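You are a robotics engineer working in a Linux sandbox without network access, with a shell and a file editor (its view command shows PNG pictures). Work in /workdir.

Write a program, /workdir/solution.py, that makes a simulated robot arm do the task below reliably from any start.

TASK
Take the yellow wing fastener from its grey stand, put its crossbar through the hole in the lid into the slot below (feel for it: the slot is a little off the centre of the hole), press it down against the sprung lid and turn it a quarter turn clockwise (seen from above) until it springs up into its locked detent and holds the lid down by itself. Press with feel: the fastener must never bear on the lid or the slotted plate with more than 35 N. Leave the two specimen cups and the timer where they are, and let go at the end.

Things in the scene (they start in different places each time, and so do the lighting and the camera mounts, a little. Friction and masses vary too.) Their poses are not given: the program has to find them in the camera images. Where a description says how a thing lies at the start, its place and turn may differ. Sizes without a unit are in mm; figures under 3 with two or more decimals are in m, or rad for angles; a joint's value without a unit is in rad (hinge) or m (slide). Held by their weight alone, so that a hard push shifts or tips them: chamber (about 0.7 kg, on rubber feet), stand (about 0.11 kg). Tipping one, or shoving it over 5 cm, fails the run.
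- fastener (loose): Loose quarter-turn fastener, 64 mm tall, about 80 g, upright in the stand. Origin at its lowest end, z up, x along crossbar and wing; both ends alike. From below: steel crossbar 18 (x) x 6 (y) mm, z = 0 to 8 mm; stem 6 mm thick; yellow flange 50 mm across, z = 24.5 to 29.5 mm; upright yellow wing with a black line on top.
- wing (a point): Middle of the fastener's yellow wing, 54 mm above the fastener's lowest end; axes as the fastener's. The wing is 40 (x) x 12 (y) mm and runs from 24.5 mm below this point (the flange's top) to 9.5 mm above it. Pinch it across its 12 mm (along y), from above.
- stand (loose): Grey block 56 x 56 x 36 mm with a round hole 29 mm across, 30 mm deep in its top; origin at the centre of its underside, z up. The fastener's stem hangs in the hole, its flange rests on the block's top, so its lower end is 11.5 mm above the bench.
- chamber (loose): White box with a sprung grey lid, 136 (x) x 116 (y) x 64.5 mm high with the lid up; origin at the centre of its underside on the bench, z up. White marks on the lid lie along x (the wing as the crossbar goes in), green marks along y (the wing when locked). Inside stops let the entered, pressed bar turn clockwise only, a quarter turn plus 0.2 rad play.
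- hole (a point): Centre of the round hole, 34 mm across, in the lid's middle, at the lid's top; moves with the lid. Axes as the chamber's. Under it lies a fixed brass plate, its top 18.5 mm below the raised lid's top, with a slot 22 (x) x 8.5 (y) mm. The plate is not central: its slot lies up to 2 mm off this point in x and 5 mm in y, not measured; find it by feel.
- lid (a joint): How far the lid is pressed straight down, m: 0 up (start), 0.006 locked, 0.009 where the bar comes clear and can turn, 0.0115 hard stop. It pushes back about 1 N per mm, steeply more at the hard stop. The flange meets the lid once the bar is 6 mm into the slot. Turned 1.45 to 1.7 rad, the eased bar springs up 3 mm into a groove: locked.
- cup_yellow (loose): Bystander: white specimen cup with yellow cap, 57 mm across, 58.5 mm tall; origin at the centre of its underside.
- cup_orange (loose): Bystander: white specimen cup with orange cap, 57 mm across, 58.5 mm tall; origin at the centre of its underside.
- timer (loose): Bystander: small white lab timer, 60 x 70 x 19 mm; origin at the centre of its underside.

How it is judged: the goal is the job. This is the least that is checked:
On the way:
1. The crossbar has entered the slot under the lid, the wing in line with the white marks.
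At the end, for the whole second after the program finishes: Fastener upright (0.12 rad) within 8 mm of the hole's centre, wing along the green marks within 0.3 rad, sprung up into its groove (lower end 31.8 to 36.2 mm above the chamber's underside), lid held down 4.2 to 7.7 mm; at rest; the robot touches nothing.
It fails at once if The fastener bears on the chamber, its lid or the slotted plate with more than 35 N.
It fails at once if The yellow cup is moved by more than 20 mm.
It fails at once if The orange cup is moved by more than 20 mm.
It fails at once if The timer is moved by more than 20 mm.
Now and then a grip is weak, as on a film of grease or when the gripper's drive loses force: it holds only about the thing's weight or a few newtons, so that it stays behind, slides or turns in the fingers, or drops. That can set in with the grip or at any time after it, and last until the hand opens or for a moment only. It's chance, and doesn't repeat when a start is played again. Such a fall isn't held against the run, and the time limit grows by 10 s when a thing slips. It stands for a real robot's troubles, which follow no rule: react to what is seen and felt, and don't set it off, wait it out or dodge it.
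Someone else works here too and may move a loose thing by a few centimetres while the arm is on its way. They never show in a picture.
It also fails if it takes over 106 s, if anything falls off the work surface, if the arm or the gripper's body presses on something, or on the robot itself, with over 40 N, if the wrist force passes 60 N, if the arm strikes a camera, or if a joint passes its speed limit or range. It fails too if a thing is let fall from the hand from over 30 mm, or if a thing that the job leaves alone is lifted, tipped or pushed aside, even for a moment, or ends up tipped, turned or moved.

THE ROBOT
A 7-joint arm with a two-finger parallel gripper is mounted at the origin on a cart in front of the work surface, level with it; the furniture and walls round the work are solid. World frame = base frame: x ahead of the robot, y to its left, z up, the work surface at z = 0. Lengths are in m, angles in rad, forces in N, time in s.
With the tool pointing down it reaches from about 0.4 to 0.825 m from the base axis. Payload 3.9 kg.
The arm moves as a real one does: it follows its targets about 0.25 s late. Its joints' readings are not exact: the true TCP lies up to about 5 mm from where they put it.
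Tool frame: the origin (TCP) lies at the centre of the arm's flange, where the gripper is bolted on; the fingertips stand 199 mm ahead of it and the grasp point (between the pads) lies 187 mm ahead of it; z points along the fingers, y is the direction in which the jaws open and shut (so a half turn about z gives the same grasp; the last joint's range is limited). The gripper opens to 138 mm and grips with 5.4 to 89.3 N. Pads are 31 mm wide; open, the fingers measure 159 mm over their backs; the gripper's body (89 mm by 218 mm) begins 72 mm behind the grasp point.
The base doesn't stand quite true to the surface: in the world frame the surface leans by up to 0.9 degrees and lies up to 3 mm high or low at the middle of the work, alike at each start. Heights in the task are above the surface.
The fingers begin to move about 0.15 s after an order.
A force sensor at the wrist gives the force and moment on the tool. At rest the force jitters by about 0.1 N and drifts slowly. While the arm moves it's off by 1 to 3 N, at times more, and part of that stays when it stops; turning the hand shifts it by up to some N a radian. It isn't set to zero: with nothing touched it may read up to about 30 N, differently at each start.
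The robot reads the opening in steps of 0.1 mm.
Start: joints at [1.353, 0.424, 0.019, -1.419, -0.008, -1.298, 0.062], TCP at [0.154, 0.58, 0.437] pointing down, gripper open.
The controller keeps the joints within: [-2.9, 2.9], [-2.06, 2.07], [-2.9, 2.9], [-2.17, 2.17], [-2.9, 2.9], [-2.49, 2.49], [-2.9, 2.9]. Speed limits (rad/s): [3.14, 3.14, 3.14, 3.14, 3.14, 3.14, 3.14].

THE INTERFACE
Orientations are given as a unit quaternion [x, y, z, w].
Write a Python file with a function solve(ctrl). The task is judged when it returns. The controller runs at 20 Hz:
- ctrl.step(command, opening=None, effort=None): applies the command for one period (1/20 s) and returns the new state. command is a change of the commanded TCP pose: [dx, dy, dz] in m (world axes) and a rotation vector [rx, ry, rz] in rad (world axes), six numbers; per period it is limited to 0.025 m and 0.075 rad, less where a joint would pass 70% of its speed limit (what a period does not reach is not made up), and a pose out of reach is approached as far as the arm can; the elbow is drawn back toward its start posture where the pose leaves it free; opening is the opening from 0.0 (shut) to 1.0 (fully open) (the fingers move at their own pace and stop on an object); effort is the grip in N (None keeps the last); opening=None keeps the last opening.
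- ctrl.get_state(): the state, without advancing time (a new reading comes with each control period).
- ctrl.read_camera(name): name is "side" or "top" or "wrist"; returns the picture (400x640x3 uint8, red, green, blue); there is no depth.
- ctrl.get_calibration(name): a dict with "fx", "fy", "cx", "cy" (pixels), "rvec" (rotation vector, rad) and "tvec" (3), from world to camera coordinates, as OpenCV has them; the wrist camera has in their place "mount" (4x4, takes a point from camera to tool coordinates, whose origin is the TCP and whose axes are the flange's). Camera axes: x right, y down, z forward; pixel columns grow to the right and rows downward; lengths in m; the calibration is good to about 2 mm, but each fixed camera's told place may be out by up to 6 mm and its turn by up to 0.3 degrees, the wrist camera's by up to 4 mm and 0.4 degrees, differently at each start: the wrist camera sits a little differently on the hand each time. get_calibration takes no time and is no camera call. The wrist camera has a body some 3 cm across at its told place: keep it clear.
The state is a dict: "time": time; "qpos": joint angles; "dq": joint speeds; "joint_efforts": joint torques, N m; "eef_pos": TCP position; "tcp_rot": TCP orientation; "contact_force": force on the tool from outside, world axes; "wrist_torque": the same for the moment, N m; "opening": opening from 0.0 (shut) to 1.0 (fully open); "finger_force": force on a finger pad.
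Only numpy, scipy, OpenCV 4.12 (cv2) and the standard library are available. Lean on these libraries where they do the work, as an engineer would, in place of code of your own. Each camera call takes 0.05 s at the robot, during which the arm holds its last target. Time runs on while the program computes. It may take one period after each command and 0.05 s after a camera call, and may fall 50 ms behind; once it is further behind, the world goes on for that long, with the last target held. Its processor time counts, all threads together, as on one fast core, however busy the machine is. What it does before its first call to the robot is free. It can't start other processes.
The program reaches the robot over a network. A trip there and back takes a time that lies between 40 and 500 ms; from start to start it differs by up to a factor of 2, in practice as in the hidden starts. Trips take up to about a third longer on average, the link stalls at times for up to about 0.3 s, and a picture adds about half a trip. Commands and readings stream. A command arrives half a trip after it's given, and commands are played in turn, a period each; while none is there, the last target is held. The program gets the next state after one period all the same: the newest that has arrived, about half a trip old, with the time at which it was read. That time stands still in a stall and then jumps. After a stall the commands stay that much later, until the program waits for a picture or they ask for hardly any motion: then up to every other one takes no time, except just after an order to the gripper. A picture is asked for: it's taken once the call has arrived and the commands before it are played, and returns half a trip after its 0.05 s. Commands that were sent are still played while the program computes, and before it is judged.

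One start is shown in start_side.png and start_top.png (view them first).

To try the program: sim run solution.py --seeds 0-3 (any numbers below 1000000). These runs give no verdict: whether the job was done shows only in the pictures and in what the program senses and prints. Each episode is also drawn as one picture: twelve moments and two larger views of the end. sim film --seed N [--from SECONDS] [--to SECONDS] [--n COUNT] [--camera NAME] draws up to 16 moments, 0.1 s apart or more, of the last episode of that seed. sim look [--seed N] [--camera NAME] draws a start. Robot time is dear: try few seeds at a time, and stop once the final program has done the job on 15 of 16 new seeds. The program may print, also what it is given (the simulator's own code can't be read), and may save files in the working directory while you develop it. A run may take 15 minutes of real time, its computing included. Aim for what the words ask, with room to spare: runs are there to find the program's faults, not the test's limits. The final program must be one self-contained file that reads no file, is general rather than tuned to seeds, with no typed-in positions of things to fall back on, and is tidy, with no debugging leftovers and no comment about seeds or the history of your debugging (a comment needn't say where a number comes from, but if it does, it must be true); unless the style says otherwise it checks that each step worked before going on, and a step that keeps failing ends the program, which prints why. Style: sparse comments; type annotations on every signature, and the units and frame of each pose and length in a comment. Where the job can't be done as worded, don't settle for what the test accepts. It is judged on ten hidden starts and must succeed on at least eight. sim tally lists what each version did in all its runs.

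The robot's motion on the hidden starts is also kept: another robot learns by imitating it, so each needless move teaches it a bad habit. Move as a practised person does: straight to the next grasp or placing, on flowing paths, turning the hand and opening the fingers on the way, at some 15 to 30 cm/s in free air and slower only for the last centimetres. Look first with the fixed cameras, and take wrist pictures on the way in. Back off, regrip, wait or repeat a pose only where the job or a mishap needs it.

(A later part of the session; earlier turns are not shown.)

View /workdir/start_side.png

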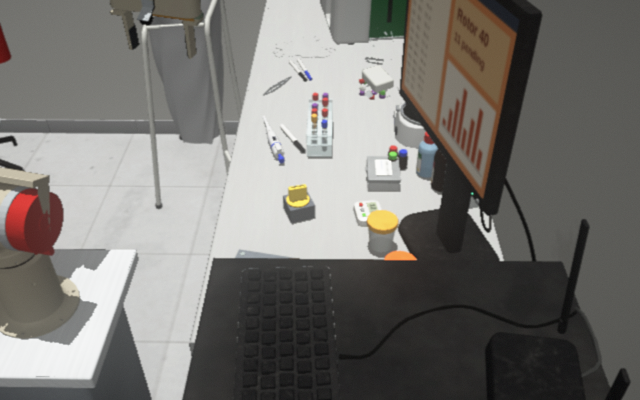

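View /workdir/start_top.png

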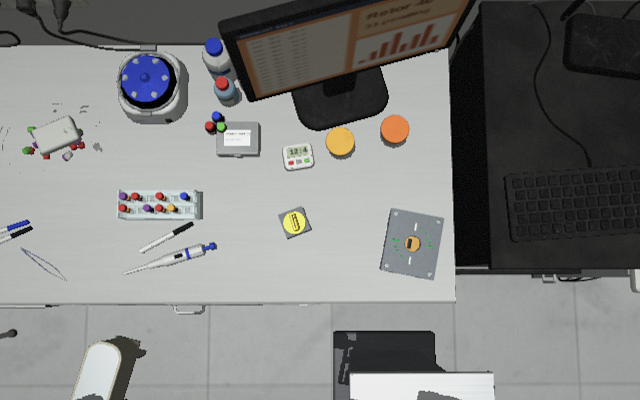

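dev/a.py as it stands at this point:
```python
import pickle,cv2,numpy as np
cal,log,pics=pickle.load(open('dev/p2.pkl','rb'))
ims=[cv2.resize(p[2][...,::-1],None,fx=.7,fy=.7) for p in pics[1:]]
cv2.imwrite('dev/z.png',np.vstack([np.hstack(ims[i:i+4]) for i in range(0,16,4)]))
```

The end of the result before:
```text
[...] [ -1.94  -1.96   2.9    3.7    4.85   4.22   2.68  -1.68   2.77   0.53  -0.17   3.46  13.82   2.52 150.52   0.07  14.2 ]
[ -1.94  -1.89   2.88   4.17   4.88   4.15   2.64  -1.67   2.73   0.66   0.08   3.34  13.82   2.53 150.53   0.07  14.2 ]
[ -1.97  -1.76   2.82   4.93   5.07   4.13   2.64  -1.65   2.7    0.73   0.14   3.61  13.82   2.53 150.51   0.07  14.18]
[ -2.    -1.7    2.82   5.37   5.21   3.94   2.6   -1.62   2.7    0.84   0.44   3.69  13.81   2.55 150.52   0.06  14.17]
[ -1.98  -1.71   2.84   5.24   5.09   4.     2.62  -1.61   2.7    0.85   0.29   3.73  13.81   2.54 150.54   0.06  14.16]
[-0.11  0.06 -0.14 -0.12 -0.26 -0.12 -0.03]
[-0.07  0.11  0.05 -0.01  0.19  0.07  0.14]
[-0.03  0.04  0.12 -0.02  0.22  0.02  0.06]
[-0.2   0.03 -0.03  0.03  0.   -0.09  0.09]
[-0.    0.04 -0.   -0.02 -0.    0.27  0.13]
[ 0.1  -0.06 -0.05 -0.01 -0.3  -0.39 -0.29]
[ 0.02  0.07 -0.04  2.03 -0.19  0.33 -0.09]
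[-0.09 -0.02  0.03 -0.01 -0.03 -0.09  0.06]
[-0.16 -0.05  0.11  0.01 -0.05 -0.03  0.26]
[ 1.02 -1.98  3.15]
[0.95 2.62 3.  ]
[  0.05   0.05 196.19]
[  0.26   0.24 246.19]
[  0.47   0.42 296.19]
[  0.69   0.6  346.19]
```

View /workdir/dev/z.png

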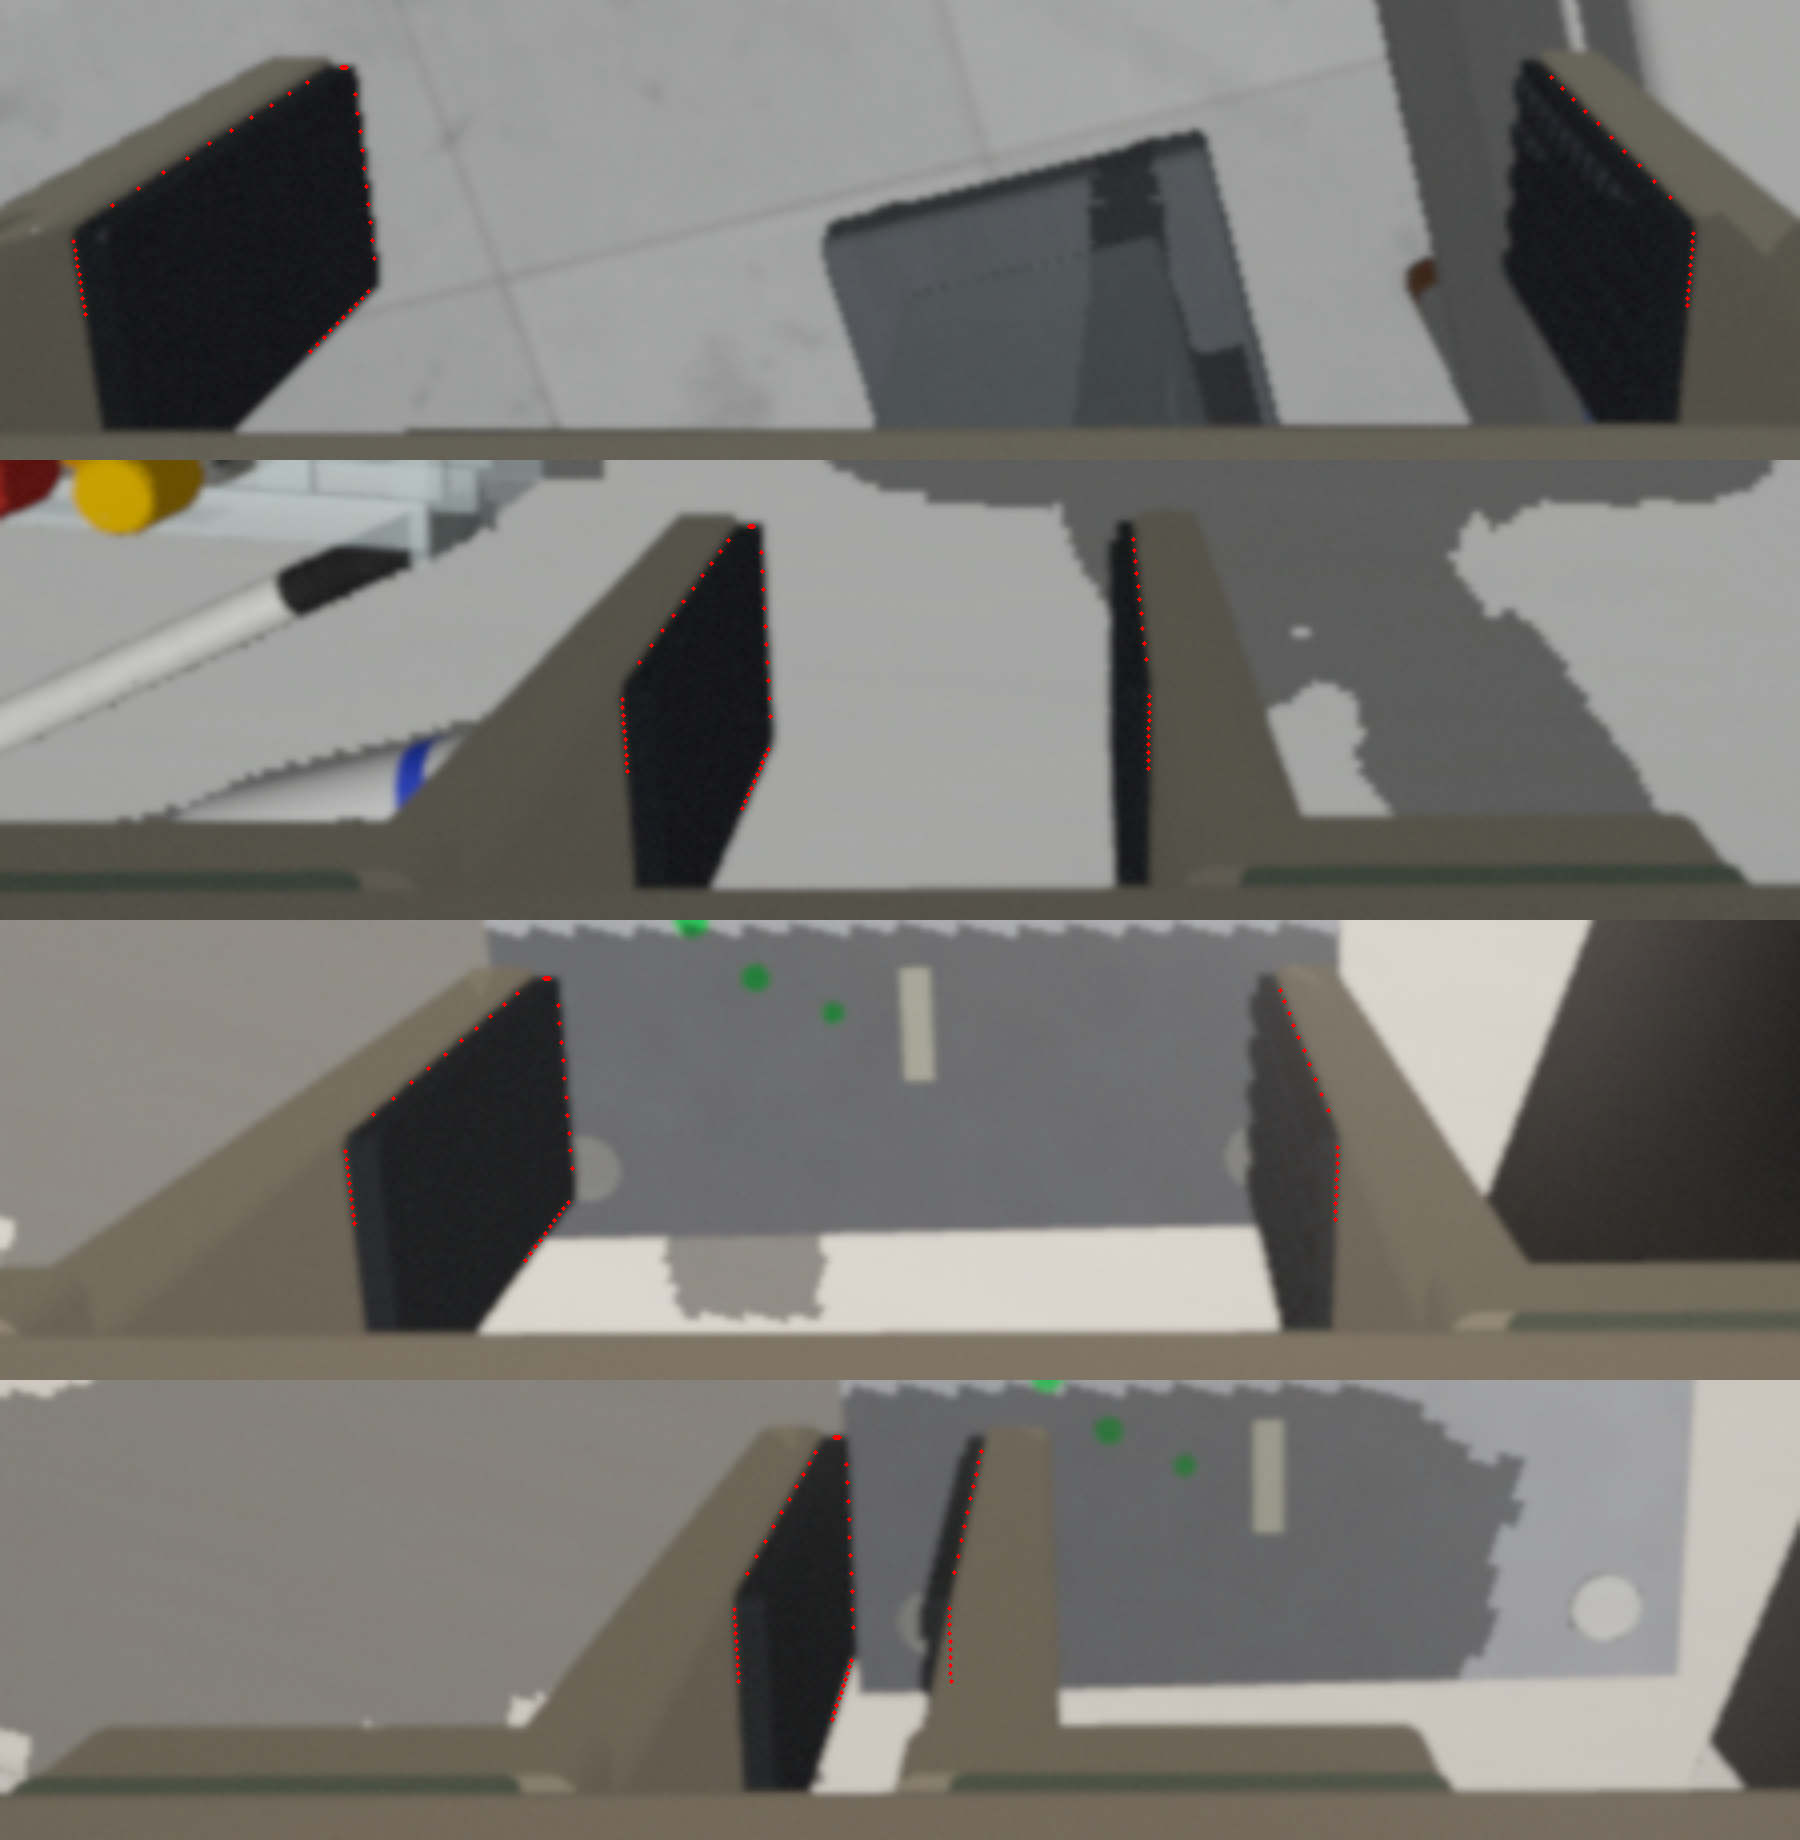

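```bash
cd /workdir; cat > solution.py <<'E'
"""Take the wing fastener from its stand and lock it into the chamber.

Lengths are in m, angles in rad, forces in N. Poses are 4x4 matrices. "World" is the base frame as the
joint readings give it; "tool", "fastener" and "hole" are the frames of the task description.
"""
from dataclasses import dataclass
from typing import Any, Callable, Iterable

import cv2
import numpy as np
from scipy.interpolate import BPoly
from scipy.optimize import least_squares
from scipy.signal.windows import tukey
from scipy.spatial.transform import Rotation

Array = np.ndarray
Vector = Iterable[float]
cv2.setNumThreads(1)

PERIOD = 0.05  # s
UP = np.array([0.0, 0.0, 1.0])

# Robot
START_TCP, START_YAW = (0.1542, 0.5799, 0.4373), 1.311  # first commanded pose, world, m and rad
FULL_OPENING = 0.138  # m
FINGERTIP = 0.199  # tool z, m
PAD_X, PAD_Z, PAD_THICKNESS = 0.014, (0.1485, 0.197), 0.0026  # visible black pad, tool frame, m
ARM_STIFFNESS = 6500.0  # vertical, N/m

# Fastener frame, m
FLANGE_RADIUS, FLANGE_BOTTOM, FLANGE_TOP = 0.025, 0.0245, 0.0295
WING_X, WING_Y, WING_TOP = 0.020, 0.006, 0.0635  # half sizes, top
LINE_X, LINE_Y = 0.015, 0.001  # half sizes of the black line
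ON_STAND = 0.0115  # lower end above the bench

# Hole frame (lid up), m
LID_TOP = 0.0645  # above the bench
PLATE_DEPTH, PLATE_THICKNESS = 0.0185, 0.007
SLOT_X, SLOT_Y = 0.011, 0.00425  # half sizes
SLOT_RANGE = np.array([0.002, 0.005])  # the slot's largest offset in x, y
LID_LOCKED, LID_STOP = 0.006, 0.0115  # lid travel
MARKS = 0.037 * np.exp(-1j * np.radians([18, 36, 54, 72, 90, 198, 216, 234, 252, 270]))  # green marks, x + iy
DOT_RADII, BAR_X, BAR_Y = (0.0014, 0.0018, 0.0022, 0.0026), 0.002, 0.008  # green dots; green bars, half sizes

# Handling
GRIP = 50.0  # N
JAW_GAP = 0.042  # m, on the way to the wing
TIP_GAP = 0.005  # m, fingertips above the flange
PRESS = 13.0  # N, a little more than the lid's spring gives at its stop
LEAD = 0.0035  # m, most that the target may run below the arm while feeling
FAST, NEAR = 0.28, 0.12  # m/s
TURN_RATE = 1.25  # rad/s


class Mishap(Exception):
    """A step did not work."""


# ---------------------------------------------------------------- geometry

def pose(p: Vector = (0, 0, 0), rotvec: Vector = (0, 0, 0)) -> Array:
    """Pose from a position (m) and a rotation vector (rad), both in the parent frame."""
    t = np.eye(4)
    t[:3, :3] = cv2.Rodrigues(np.array(rotvec, float))[0]
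    t[:3, 3] = p
    return t


def upright(p: Vector, yaw: float) -> Array:
    """Pose at p (m), turned by yaw (rad) about the parent frame's z."""
    return pose(p, (0, 0, yaw))


def inv(t: Array) -> Array:
    return np.linalg.inv(t)


def apply(t: Array, points: Array) -> Array:
    return points @ t[:3, :3].T + t[:3, 3]


def yaw_of(t: Array) -> float:
    return float(np.arctan2(t[1, 0], t[0, 0]))


def nearest_half_turn(yaw: float, to: float) -> float:
    return to + (yaw - to + np.pi / 2) % np.pi - np.pi / 2


def rotvec_between(a: Array, b: Array) -> Array:
    """Rotation (rad, parent frame) that turns pose a into pose b."""
    return Rotation.from_matrix(b[:3, :3] @ a[:3, :3].T).as_rotvec()


def blend(a: Array, b: Array, share: float) -> Array:
    t = pose(rotvec=share * rotvec_between(a, b)) @ a
    t[:3, 3] = a[:3, 3] + share * (b[:3, 3] - a[:3, 3])
    return t


def box(xs: Vector, ys: Vector, zs: Vector) -> Array:
    return np.array([(x, y, z) for x in xs for y in ys for z in zs])


FLIP = pose(rotvec=(np.pi, 0, 0))
HELD = pose((0, 0, FINGERTIP + TIP_GAP + FLANGE_TOP)) @ FLIP  # fastener in the tool frame, as gripped
WING = box((-WING_X, WING_X), (-WING_Y, WING_Y), (FLANGE_TOP, WING_TOP))  # corners, fastener frame, m


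# ---------------------------------------------------------------- vision

class View:
    """A picture with its camera's pose (world, m); for the wrist camera also the tool's."""

    def __init__(self, image: Array, calib: dict, camera: Array, tool: Array | None = None) -> None:
        self.k = np.array([[calib["fx"], 0, calib["cx"]], [0, calib["fy"], calib["cy"]], [0, 0, 1]])
        self.camera, self.tool = camera, tool
        self.r, self.g, self.b = cv2.split(image.astype(np.float32))
        self.yellow = (self.r + self.g) / 2 - self.b
        self.hidden = np.zeros(image.shape[:2], np.uint8)

    def project(self, points: Array) -> Array:
        """World points (m) to pixels."""
        q = (points - self.camera[:3, 3]) @ self.camera[:3, :3] @ self.k.T
        return q[..., :2] / q[..., 2:]

    def on_plane(self, pixels: Array, z: float) -> Array:
        """Pixels to world points (m) at height z."""
        rays = np.c_[pixels, np.ones(len(pixels))] @ inv(self.k).T @ self.camera[:3, :3].T
        return self.camera[:3, 3] + rays * ((z - self.camera[2, 3]) / rays[:, 2:])

    def cover(self, mask: Array, corners: Array) -> Array:
        """Paint the outline of a convex body (world corners, m) into mask."""
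        hull = cv2.convexHull(np.round(self.project(corners) * 8).astype(np.int32))
        return cv2.fillConvexPoly(mask, hull, 1, shift=3)

    def hide_hand(self, gap: float) -> None:
        """Mark the pixels that the gripper covers when its jaws are gap (m) apart."""
        for side in (-1, 1):
            tip = box((-0.0165, 0.0165), side * (gap / 2 + np.array([-0.001, 0.0115])), (FINGERTIP,))
            root = box((-0.0175, 0.0175), side * (gap / 2 + np.array([-0.001, 0.019])), (0.112,))
            self.cover(self.hidden, apply(self.tool, np.r_[tip, root]))
        self.cover(self.hidden, apply(self.tool, box((-0.02, 0.0145), (-0.11, 0.11), (0.08, 0.113))))


def sample(image: Array, pixels: Array, interpolation: int = cv2.INTER_LINEAR) -> Array:
    grid = np.atleast_3d(pixels).reshape(len(pixels), -1, 2).astype(np.float32)
    return cv2.remap(image, grid, None, interpolation, borderMode=cv2.BORDER_REPLICATE).reshape(pixels.shape[:-1])


@dataclass
class Outline:
    """Points on a thing's edges (its own frame, m), the edges' directions, and the way the picture gets brighter."""
    points: Array
    along: Array
    rising: Array

    def __add__(self, other: "Outline") -> "Outline":
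        return Outline(np.r_[self.points, other.points], np.r_[self.along, other.along],
                       np.r_[self.rising, other.rising])

    def __getitem__(self, keep: Array) -> "Outline":
        return Outline(self.points[keep], self.along[keep], self.rising[keep])

    def in_view(self, view: View, t: Array) -> tuple[Array, Array]:
        """Pixels and unit normals of the edges when the thing has pose t (world, m)."""
        pixels = view.project(apply(t, self.points))
        normals = (view.project(apply(t, self.points + 1e-4 * self.along)) - pixels)[:, ::-1] * (1, -1)
        rising = view.project(apply(t, self.points + 1e-4 * self.rising)) - pixels
        normals *= np.where((normals * rising).sum(1) < 0, -1, 1)[:, None]
        return pixels, normals / np.linalg.norm(normals, axis=1, keepdims=True)


def segment(a: Vector, b: Vector, rising: Vector, count: int) -> Outline:
    start, end = np.array(a, float), np.array(b, float)
    return Outline(np.linspace(start, end, count + 2)[1:-1], np.tile(end - start, (count, 1)),
                   np.tile(np.array(rising, float), (count, 1)))


def circle(centre: Vector, radius: float, count: int) -> Outline:
    """A level circle that is brighter inside."""
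    angles = np.arange(count) * 2 * np.pi / count
    out = np.c_[np.cos(angles), np.sin(angles), np.zeros(count)]
    return Outline(np.array(centre) + radius * out, np.cross(UP, out), -out)


def rectangle(centre: Vector, x: float, y: float, counts: tuple[int, int]) -> Outline:
    """A level rectangle of half sizes x, y (m) that is brighter outside; counts are points per x and y side."""
    sides = [segment((-x, s * y, 0), (x, s * y, 0), (0, s, 0), counts[0])
             + segment((s * x, -y, 0), (s * x, y, 0), (s, 0, 0), counts[1]) for s in (-1, 1)]
    outline = sides[0] + sides[1]
    outline.points += np.array(centre)
    return outline


def fit(view: View, image: Array, outline_at: Callable[[Array], Outline], guess: Array, spread: Vector,
        reaches: Vector) -> tuple[Array, float]:
    """Pull a thing's outline onto the edges in image. Returns its pose (world, m) and the share of edges found.

    spread is how far the guess may be off (its own frame: 3 in m, 3 in rad); reaches are search ranges in pixels.
    """
    spread, x, found = np.array(spread, float), np.zeros(6), 0.0

    def placed(x: Array) -> Array:
        return guess @ pose(x[:3] * spread[:3], x[3:] * spread[3:])

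    for reach in reaches:
        outline = outline_at(placed(x))
        if len(outline.points):
            outline = outline[sample(view.hidden, outline.in_view(view, placed(x))[0], cv2.INTER_NEAREST) == 0]
        if len(outline.points) < 12:
            return guess, 0.0
        pixels, normals = outline.in_view(view, placed(x))
        steps = np.arange(-reach - 1, reach + 1.1, 0.5)
        profile = sample(image, pixels[:, None] + normals[:, None] * steps[:, None], cv2.INTER_CUBIC)
        slope = profile[:, 2:] - profile[:, :-2]
        peak, rows = slope[:, 1:-1].argmax(1) + 1, np.arange(len(slope))
        before, top, after = slope[rows, peak - 1], slope[rows, peak], slope[rows, peak + 1]
        offsets = steps[peak + 1] + np.clip((before - after) / np.minimum(before - 2 * top + after, -1e-6), -2, 2) / 4
        edges = pixels + normals * offsets[:, None]
        strong = top > max(0.15 * np.percentile(top, 75), 4.0)

        def misses(x: Array) -> Array:
            return ((view.project(apply(placed(x), outline.points)) - edges) * normals).sum(1)[strong]

        def residuals(x: Array) -> Array:
            miss, scale = misses(x), reach / 5
            return np.r_[np.sign(miss) * scale * np.sqrt(np.log1p((miss / scale) ** 2)) / 0.4, x]

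        x = least_squares(residuals, x, method="lm", xtol=1e-2, ftol=1e-3, max_nfev=60).x
        found = np.count_nonzero(np.abs(misses(x)) < 0.8) / len(pixels)
    return placed(x), found


def true_camera(view: View, gap: float) -> Array | None:
    """The wrist camera's pose (world, m), corrected by where the pads appear with the jaws gap (m) apart."""
    (root, tip), x, inner, outer = PAD_Z, PAD_X, gap / 2, gap / 2 + PAD_THICKNESS
    pads = (segment((x, -inner, tip), (-x, -inner, tip), (0, 1, 0), 10)
            + segment((-x, -inner, tip), (-x, -inner, tip - 0.02), (0, 1, 0), 10))
    for side in (-1, 1):
        pads += segment((x, side * outer, tip), (x, side * outer, root), (0, side, 0), 14)
        pads += segment((x, side * outer, root), (0.005, side * outer, root), (0, side, 0), 8)
        pads += segment((x, side * (inner + 0.001), tip), (x, side * (outer - 0.0005), tip), (1, 0, 0), 3)
    image = 60 * np.log(view.r + 20)

    def contrast(t: Array) -> float:
        pixels, normals = pads.in_view(view, t)
        return float(np.minimum(sample(image, pixels + 2 * normals) - sample(image, pixels - 2 * normals), 40).sum())

    shifts = np.linspace(-0.0045, 0.0045, 7)
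    guess = max((view.tool @ pose((dx, dy, 0)) for dx in shifts for dy in shifts), key=contrast)
    seen, found = fit(view, image, lambda t: pads, guess, [0.0025] * 3 + [0.004] * 3, (5, 2))
    return view.tool @ inv(seen) @ view.camera if found > 0.7 else None


def spot_hole(view: View, z: float, yaw_hint: float) -> Array | None:
    """Rough pose (world, m) of the hole on a lid at height z (m), from the pattern of green marks."""
    green = view.g - (view.r + view.b) / 2
    mask = (green > 0.1 * view.g + 4) & (view.g > view.r + 8) & (view.g > view.b + 4)
    _, _, stats, centres = cv2.connectedComponentsWithStats(mask.astype(np.uint8))
    areas = stats[1:, cv2.CC_STAT_AREA] * ((view.camera[2, 3] - z) / view.k[0, 0]) ** 2
    small = areas < 2e-4
    blobs, areas = view.on_plane(centres[1:][small], z)[:, :2] @ (1, 1j), areas[small]
    spans, model_spans = blobs[:, None] - blobs, MARKS[:, None] - MARKS
    alike = np.abs(np.abs(spans)[..., None, None] / (np.abs(model_spans) + 1e-9) - 1) < 0.07
    i, j, a, b = np.nonzero(alike & (np.abs(model_spans) > 0.04) & (np.arange(10) < 5)[:, None])
    if not len(i):
        return None
    turns = spans[i, j] / model_spans[a, b]
    origins = blobs[i] - turns * MARKS[a]
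    distances = np.abs((origins[:, None] + turns[:, None] * MARKS)[..., None] - blobs)
    matched = distances.min(2) < 0.003
    sizes = np.sqrt(areas[distances.argmin(2)] * np.tile([*np.pi * np.square(DOT_RADII), 4 * BAR_X * BAR_Y], 2))
    best = (sizes * matched * (1 - 50 * distances.min(2))).sum(1).argmax()
    if matched[best].sum() < 6:
        return None
    return upright((origins[best].real, origins[best].imag, z), nearest_half_turn(np.angle(turns[best]), yaw_hint))


def measure_hole(view: View, z: float, yaw_hint: float) -> Array | None:
    """Pose (world, m) of the hole in a wrist picture; z (m) is the lid's expected height."""
    guess = spot_hole(view, z, yaw_hint)
    if guess is None:
        return None
    parts = []
    for index, mark in enumerate(MARKS):
        centre = (mark.real, mark.imag, 0)
        if index % 5 < 4:
            parts.append(circle(centre, DOT_RADII[index % 5], 8))
        else:
            parts.append(rectangle(centre, BAR_X, BAR_Y, (3, 8)))
            parts[-1].rising *= -1
    marks = sum(parts[1:], parts[0])
    green = view.g - (view.r + view.b) / 2
    hole, found = fit(view, green, lambda t: marks, guess, (0.005, 0.005, 0.01, 0.008, 0.008, 0.05), (4, 2))
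    return hole if found > 0.55 else None


def measure_slot(view: View, hole: Array) -> Array | None:
    """Centre of the slot's mouth (hole frame, m), if it shows through the hole."""
    eye = apply(inv(hole), view.camera[:3, 3])

    def mouth(t: Array) -> Outline:
        centre = (inv(hole) @ t)[:3, 3]
        outline = rectangle((0, 0, 0), SLOT_X, SLOT_Y, (14, 6))
        far_wall = ((outline.points + centre - eye) * outline.rising).sum(1) > 0
        outline.points[far_wall, 2] -= PLATE_THICKNESS
        rays = outline.points + centre - eye
        at_lid = eye + rays * (-eye[2] / rays[:, 2:])
        return outline[np.linalg.norm(at_lid[:, :2], axis=1) < 0.0155]

    image = view.r - view.b
    inside = box(np.linspace(-0.01, 0.01, 9), np.linspace(-0.0035, 0.0035, 5), (0,))
    centres = box(np.arange(-0.003, 0.0031, 0.001), np.arange(-0.006, 0.0061, 0.001), (-PLATE_DEPTH,))
    brass = sample(image, view.project(apply(hole, centres[:, None] + inside))).mean(1)
    guess = hole @ pose(centres[brass.argmin()])
    slot, found = fit(view, image, mouth, guess, (0.002, 0.002, 1e-5, 1e-5, 1e-5, 1e-5), (4, 2))
    centre = (inv(hole) @ slot)[:3, 3]
    return centre if found > 0.55 and np.all(np.abs(centre[:2]) < SLOT_RANGE + 0.001) else None


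def yellow_mask(view: View) -> Array:
    return ((view.b < 0.55 * view.g) & (view.g > 0.72 * view.r) & (view.g < 1.1 * view.r)
            & (view.yellow > 25)).astype(np.uint8)


def spot_fastener(view: View, z: float, yaw_hint: float) -> Array | None:
    """Rough pose (world, m) of the upright fastener, lower end at height z (m): the yellow blob with a dark line."""
    pixel = (view.camera[2, 3] - z - WING_TOP) / view.k[0, 0]  # m
    kernel = np.ones((2 * int(0.002 / pixel) + 3,) * 2, np.uint8)
    mask = cv2.morphologyEx(yellow_mask(view), cv2.MORPH_CLOSE, kernel)
    darkness = cv2.morphologyEx(view.r, cv2.MORPH_BLACKHAT, kernel)
    darkness *= cv2.erode(mask, np.ones((3, 3), np.uint8)) / (darkness + view.r + 1)
    _, labels, stats, _ = cv2.connectedComponentsWithStats(mask)
    areas = stats[:, cv2.CC_STAT_AREA] * pixel ** 2
    best, best_score = None, 1e-5
    for label in np.flatnonzero((areas > 0.0006) & (areas < 0.0028)):
        rows, cols = np.nonzero(labels == label)
        weights = darkness[rows, cols]
        on_line = weights > max(0.5 * weights.max(), 0.1)
        if on_line.sum() < 6 or np.median(view.b[rows, cols] / (view.g[rows, cols] + 1)) > 0.45:
            continue
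        points = view.on_plane(np.c_[cols, rows][on_line], z + WING_TOP)[:, :2]
        dx, dy, x, y = cv2.fitLine(points.astype(np.float32), cv2.DIST_L1, 0, 1e-4, 1e-3).ravel()
        along, across = ((points - (x, y)) @ np.array([[dx, -dy], [dy, dx]])).T
        close = np.abs(across) < 0.003
        score = weights[on_line][close].sum() * pixel ** 2
        if score > best_score and np.ptp(along[close]) > LINE_X:
            middle = (along[close].min() + along[close].max()) / 2
            best = upright((x + middle * dx, y + middle * dy, z), nearest_half_turn(np.arctan2(dy, dx), yaw_hint))
            best_score = score
    return best


def fastener_outline(view: View, t: Array) -> Outline:
    """The flange's rim and the black line as the camera sees them with the fastener at pose t (world, m)."""
    rim = circle((0, 0, FLANGE_TOP), FLANGE_RADIUS, 90)
    eye = apply(inv(t), view.camera[:3, 3])
    rim.points[((rim.points - eye) * rim.rising).sum(1) > 0, 2] = FLANGE_BOTTOM
    wing = view.cover(np.zeros_like(view.hidden), apply(t, WING * (1.05, 1.2, 1)))
    rim = rim[sample(wing, view.project(apply(t, rim.points)), cv2.INTER_NEAREST) == 0]
    return rim + rectangle((0, 0, WING_TOP), LINE_X, LINE_Y, (12, 3))


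def measure_fastener(view: View, guess: Array, spread: Vector) -> tuple[Array, float]:
    """Refine a pose (world, m) of the fastener; spread is about the middle of its wing, as for fit."""
    pivot = pose((0, 0, 0.045))

    def outline(t: Array) -> Outline:
        edges = fastener_outline(view, t @ inv(pivot))
        edges.points -= pivot[:3, 3]
        return edges

    seen, found = fit(view, view.yellow, outline, guess @ pivot, spread, (6, 3, 2))
    return seen @ inv(pivot), found
E
cat > dev/t1.py <<'E'
import sys,pickle,time;sys.path.insert(0,'.')
from solution import *
np.set_printoptions(precision=2,suppress=True,linewidth=160)
def T(s): return pose(s['eef_pos'],Rotation.from_quat(s['tcp_rot']).as_rotvec())
def sh(t): return None if t is None else np.r_[t[:3,3],Rotation.from_matrix(t[:3,:3]).as_rotvec()]*1e3
def tm(f,*a):
    t=time.process_time();r=f(*a);print('   [%s %.0f ms]'%(f.__name__,1e3*(time.process_time()-t)),end=' ');return r
out=[]
for f in('p1','p2'):
    cal,log,pics=pickle.load(open('dev/%s.pkl'%f,'rb'));c=cal['top'];w=cal['wrist']
    s,p,q=log[-1] if f=='p2' else log[400]
    print('startcmd',log[0][1]+s['eef_pos']-p, yaw_of(T(pics[0][3])),[ (Rotation.from_quat(l[0]['tcp_rot'])*Rotation.from_quat(l[2]).inv()).as_rotvec()*1e3 for l in [log[p[5]-1] for p in pics[4:10]]])
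    v=View(pics[0][2],c,inv(pose(c['tvec'],c['rvec'])));print(sh(tm(spot_hole,v,LID_TOP,0)),sh(tm(spot_fastener,v,ON_STAND,0)))
    mount=None
    for p in pics[2:]:
        if p[1]!='wrist' or p[0]=='mov':continue
        t=T(p[3]);gap=p[3]['opening']*.138;print(p[0])
        if .03<gap<.05:
            cam=tm(true_camera,View(p[2],w,t@w['mount'],t),gap);print(sh(inv(t)@cam@inv(w['mount'])),(inv(cam)@t@[0,0,.2,1])*1e3)
            if mount is None: mount=inv(t)@cam
        v=View(p[2],w,t@mount,t);v.hide_hand(gap);F=None
        if p[0][0]=='f':
            g=tm(spot_fastener,v,ON_STAND,0);print(sh(g))
            if g is not None: F,fo=tm(measure_fastener,v,g,(.005,.005,.01,.01,.01,.1));print(sh(F),fo,'held',sh(inv(HELD)@inv(t)@F))
        elif f=='p1':
            F,fo=tm(measure_fastener,v,t@HELD@pose((-.006,0,-.004)),(.005,.001,.005,.005,.1,.005));print(sh(inv(HELD)@inv(t)@F),fo)
        if p[0][0] in 'hc':
            h=tm(measure_hole,v,LID_TOP,0);print(sh(h))
            if h is not None: s=tm(measure_slot,v,h);print(s if s is None else s*1e3)
        if p[0] in('f125','f_far','h30','lifted'):
            im=p[2][...,::-1].copy();im[v.hidden>0]=im[v.hidden>0]//2+[100,0,0];im=cv2.resize(im[140:330,150:400],None,fx=4,fy=4,interpolation=cv2.INTER_CUBIC)
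            for q in fastener_outline(v,F).in_view(v,F)[0]: cv2.circle(im,tuple(((q-[150,140]+.5)*4).astype(int)),1,(0,0,255),-1)
            out.append(im)
cv2.imwrite('dev/z.png',np.vstack([np.hstack(out[:2]),np.hstack(out[2:])]))
for i in(1,2,3): 
    v=View(cv2.imread('pics/look_%d.png'%i)[...,::-1],c,inv(pose(c['tvec'],c['rvec'])));print(sh(spot_hole(v,LID_TOP,0)),sh(spot_fastener(v,ON_STAND,0)))
E
python3 dev/t1.py
```

View /workdir/dev/z.png

```text
startcmd [0.15 0.58 0.44] 1.322568454282486 [array([ -6.88, -10.13, -11.18]), array([ -6.81, -10.67, -12.15]), array([ -6.96, -10.48, -12.14]), array([ -7.79, -10.25, -10.76]), array([ -7.38,  -9.75, -12.15]), array([ -9.55,  -6.77, -13.94])]
   [spot_hole 16 ms]    [spot_fastener 11 ms] [ 550.33   57.88   64.5     0.      0.   -340.8 ] None
f_moving
   [true_camera 35 ms] [ 1.31 -2.55  1.55 -7.8   3.41  0.05] [ -18.36   27.11  190.38 1000.  ]
   [spot_fastener 10 ms] [558.16 372.61  11.5    0.     0.   -36.45]
   [measure_fastener 30 ms] [553.58 371.94   4.61  -9.13   2.6  -36.82] 1.0 held [  22.76  -23.34 -136.65   -3.03   12.14  -96.55]
f_far
   [true_camera 32 ms] [ 1.27 -2.54  1.61 -7.72  3.7   0.62] [ -18.35   27.14  190.33 1000.  ]
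   [spot_fastener 7 ms] [555.49 373.73  11.5    0.     0.    -7.51]
   [measure_fastener 23 ms] [550.34 372.81   5.15 -12.07   0.33 -21.59] 1.0 held [  13.89  -20.53 -133.22   -2.8     8.94  -66.62]
f125
   [true_camera 38 ms] [ 1.76 -2.39  1.44 -6.94  1.19 -0.83] [ -18.35   27.09  190.5  1000.  ]
   [spot_fastener 10 ms] [550.76 373.24  11.5    0.     0.   -27.16]
   [measure_fastener 29 ms] [548.94 372.91   5.95 -14.07   1.01 -21.22] 0.9716981132075472 held [-14.48  11.06 -77.58  -5.7   10.02 -66.66]
f100
   [true_camera 30 ms] [ 1.63 -2.31  1.36 -6.33  1.88 -0.35] [ -18.31   27.08  190.57 1000.  ]
   [spot_fastener 7 ms] [550.8  373.34  11.5    0.     0.   -21.83]
   [measure_fastener 27 ms] [549.   372.89   6.74 -14.89   0.33 -16.91] 0.9666666666666667 held [-14.58  10.98 -52.6   -7.26  10.35 -61.48]
f60
   [true_camera 28 ms] [ 1.52 -2.34  1.46 -6.41  2.39  1.89] [ -18.29   27.09  190.47 1000.  ]
   [spot_fastener 12 ms] [552.98 373.29  11.5    0.     0.   -19.97]
   [measure_fastener 26 ms] [549.07 372.86   7.95 -15.78   2.81 -15.5 ] 1.0 held [-14.16  10.59 -11.61  -8.29  13.09 -60.06]
closed
   [measure_fastener 36 ms] [-13.97   0.25  -9.96   2.37  22.3   -0.64] 1.0
   [measure_hole 69 ms] None
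lifted
   [measure_fastener 48 ms] [-13.95   0.28  -9.74   2.6   25.03  -0.52] 1.0
h50
   [measure_fastener 25 ms] [-14.31   0.33 -10.57   2.29  23.97  -0.12] 1.0
   [measure_hole 38 ms] [ 547.67   61.74   69.78   -2.66    1.39 -332.22]
   [measure_slot 26 ms] [  0.79   4.72 -18.5 ]
h30
   [measure_fastener 33 ms] [-14.22   0.22  -9.3    2.27  33.93  -0.29] 1.0
   [measure_hole 24 ms] [ 547.76   61.62   69.59   -4.96    0.59 -333.22]
   [measure_slot 15 ms] [  1.19   4.74 -18.5 ]
h0
   [measure_fastener 40 ms] [-15.11   1.2  -15.64   5.21 103.45  -0.2 ] 0.4
   [measure_hole 54 ms] [ 547.53   61.52   69.32   -6.91    1.77 -333.1 ]
   [measure_slot 3 ms] None
press
   [measure_fastener 32 ms] [-14.28   0.22  -9.09   3.02  32.28  -0.77] 1.0
startcmd [0.15 0.58 0.44] 1.3224832405794056 [array([ -4.31, -11.35, -12.19]), array([ -4.27, -11.75,  -9.4 ]), array([ -4.17, -11.28, -12.46]), array([ -4.22, -11.41, -12.19]), array([  5.67, -12.9 , -14.03]), array([ 11.59,  -4.94, -15.05])]
   [spot_hole 7 ms]    [spot_fastener 6 ms] [477.75  48.59  64.5    0.     0.   317.05] None
cal
   [true_camera 34 ms] [ 1.12  2.2   1.01 -2.45  0.77 -2.24] [ -22.06   26.28  190.73 1000.  ]
   [measure_hole 27 ms] [483.5   44.54  71.68  -1.4    0.65 323.09]
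   [measure_slot 20 ms] [ -1.31   4.15 -18.5 ]
cal
   [measure_hole 27 ms] [482.74  44.55  70.44  -4.5    3.25 322.69]
   [measure_slot 18 ms] [ -1.36   4.29 -18.5 ]
cal
   [measure_hole 30 ms] [483.06  44.3   70.65  -7.88   4.69 322.64]
   [measure_slot 14 ms] [ -1.02   4.22 -18.5 ]
cal
   [measure_hole 23 ms] [482.91  44.2   70.67  -5.36   3.74 322.3 ]
   [measure_slot 23 ms] [ -1.28   3.56 -18.5 ]
cal
   [true_camera 32 ms] [ 0.79  2.27  1.06 -1.98  2.46  0.56] [ -22.02   26.31  190.69 1000.  ]
   [measure_hole 25 ms] [482.77  44.18  70.85  -3.13   2.6  322.52]
   [measure_slot 15 ms] [ -1.06   4.25 -18.5 ]
cal
   [true_camera 32 ms] [ 1.01  2.31  1.06 -1.86  1.45 -2.27] [ -22.05   26.31  190.69 1000.  ]
   [measure_hole 24 ms] [482.72  44.58  70.77  -2.9   -0.24 323.49]
   [measure_slot 15 ms] [ -1.26   4.17 -18.5 ]
cal
   [true_camera 26 ms] [ 0.95  2.06  1.18 -3.43  1.85 -2.48] [ -22.11   26.37  190.57 1000.  ]
   [measure_hole 24 ms] [482.68  44.24  70.61  -4.68   2.09 323.75]
   [measure_slot 17 ms] [ -1.01   3.83 -18.5 ]
cal
   [true_camera 33 ms] [ 0.65  2.12  1.22 -2.88  3.6   0.38] [ -22.06   26.43  190.55 1000.  ]
   [measure_hole 24 ms] [482.81  43.08  70.74  -2.5    2.32 322.27]
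   [measure_slot 14 ms] [ -1.06   3.63 -18.5 ]
cal
   [true_camera 32 ms] [ 0.8   2.33  1.16 -1.53  2.82 -0.52] [ -22.     26.41  190.61 1000.  ]
   [measure_hole 24 ms] [482.4   44.65  70.97  -2.13   0.4  323.16]
   [measure_slot 17 ms] [ -1.12   4.36 -18.5 ]
cal
   [true_camera 39 ms] [ 0.65  2.35  1.03 -1.59  3.48 -0.76] [ -22.03   26.36  190.73 1000.  ]
   [measure_hole 23 ms] [482.96  44.93  70.19  -2.55   2.97 323.64]
   [measure_slot 15 ms] [ -0.65   4.35 -18.5 ]
cal
   [true_camera 32 ms] [ 1.12  2.33  0.97 -1.79  0.9  -2.41] [ -22.05   26.3   190.77 1000.  ]
   [measure_hole 23 ms] [482.19  44.42  70.56  -1.76   1.63 321.94]
   [measure_slot 14 ms] [ -1.38   4.14 -18.5 ]
cal
   [true_camera 31 ms] [ 0.99  2.37  1.06 -1.35  1.64 -0.  ] [ -22.     26.34  190.69 1000.  ]
   [measure_hole 24 ms] [482.51  44.35  70.49  -3.73   3.16 322.27]
   [measure_slot 13 ms] [ -1.25   4.23 -18.5 ]
cal
   [true_camera 30 ms] [ 0.95  2.36  1.1  -1.38  1.63  0.34] [ -22.     26.31  190.65 1000.  ]
   [measure_hole 26 ms] [482.59  44.57  70.47  -3.37   2.48 322.77]
   [measure_slot 16 ms] [ -1.29   4.23 -18.5 ]
[477.71  48.44  64.5    0.     0.   314.83] None
[ 465.43  108.02   64.5     0.      0.   -277.28] None
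[418.46  41.54  64.5    0.     0.    52.14] None
```

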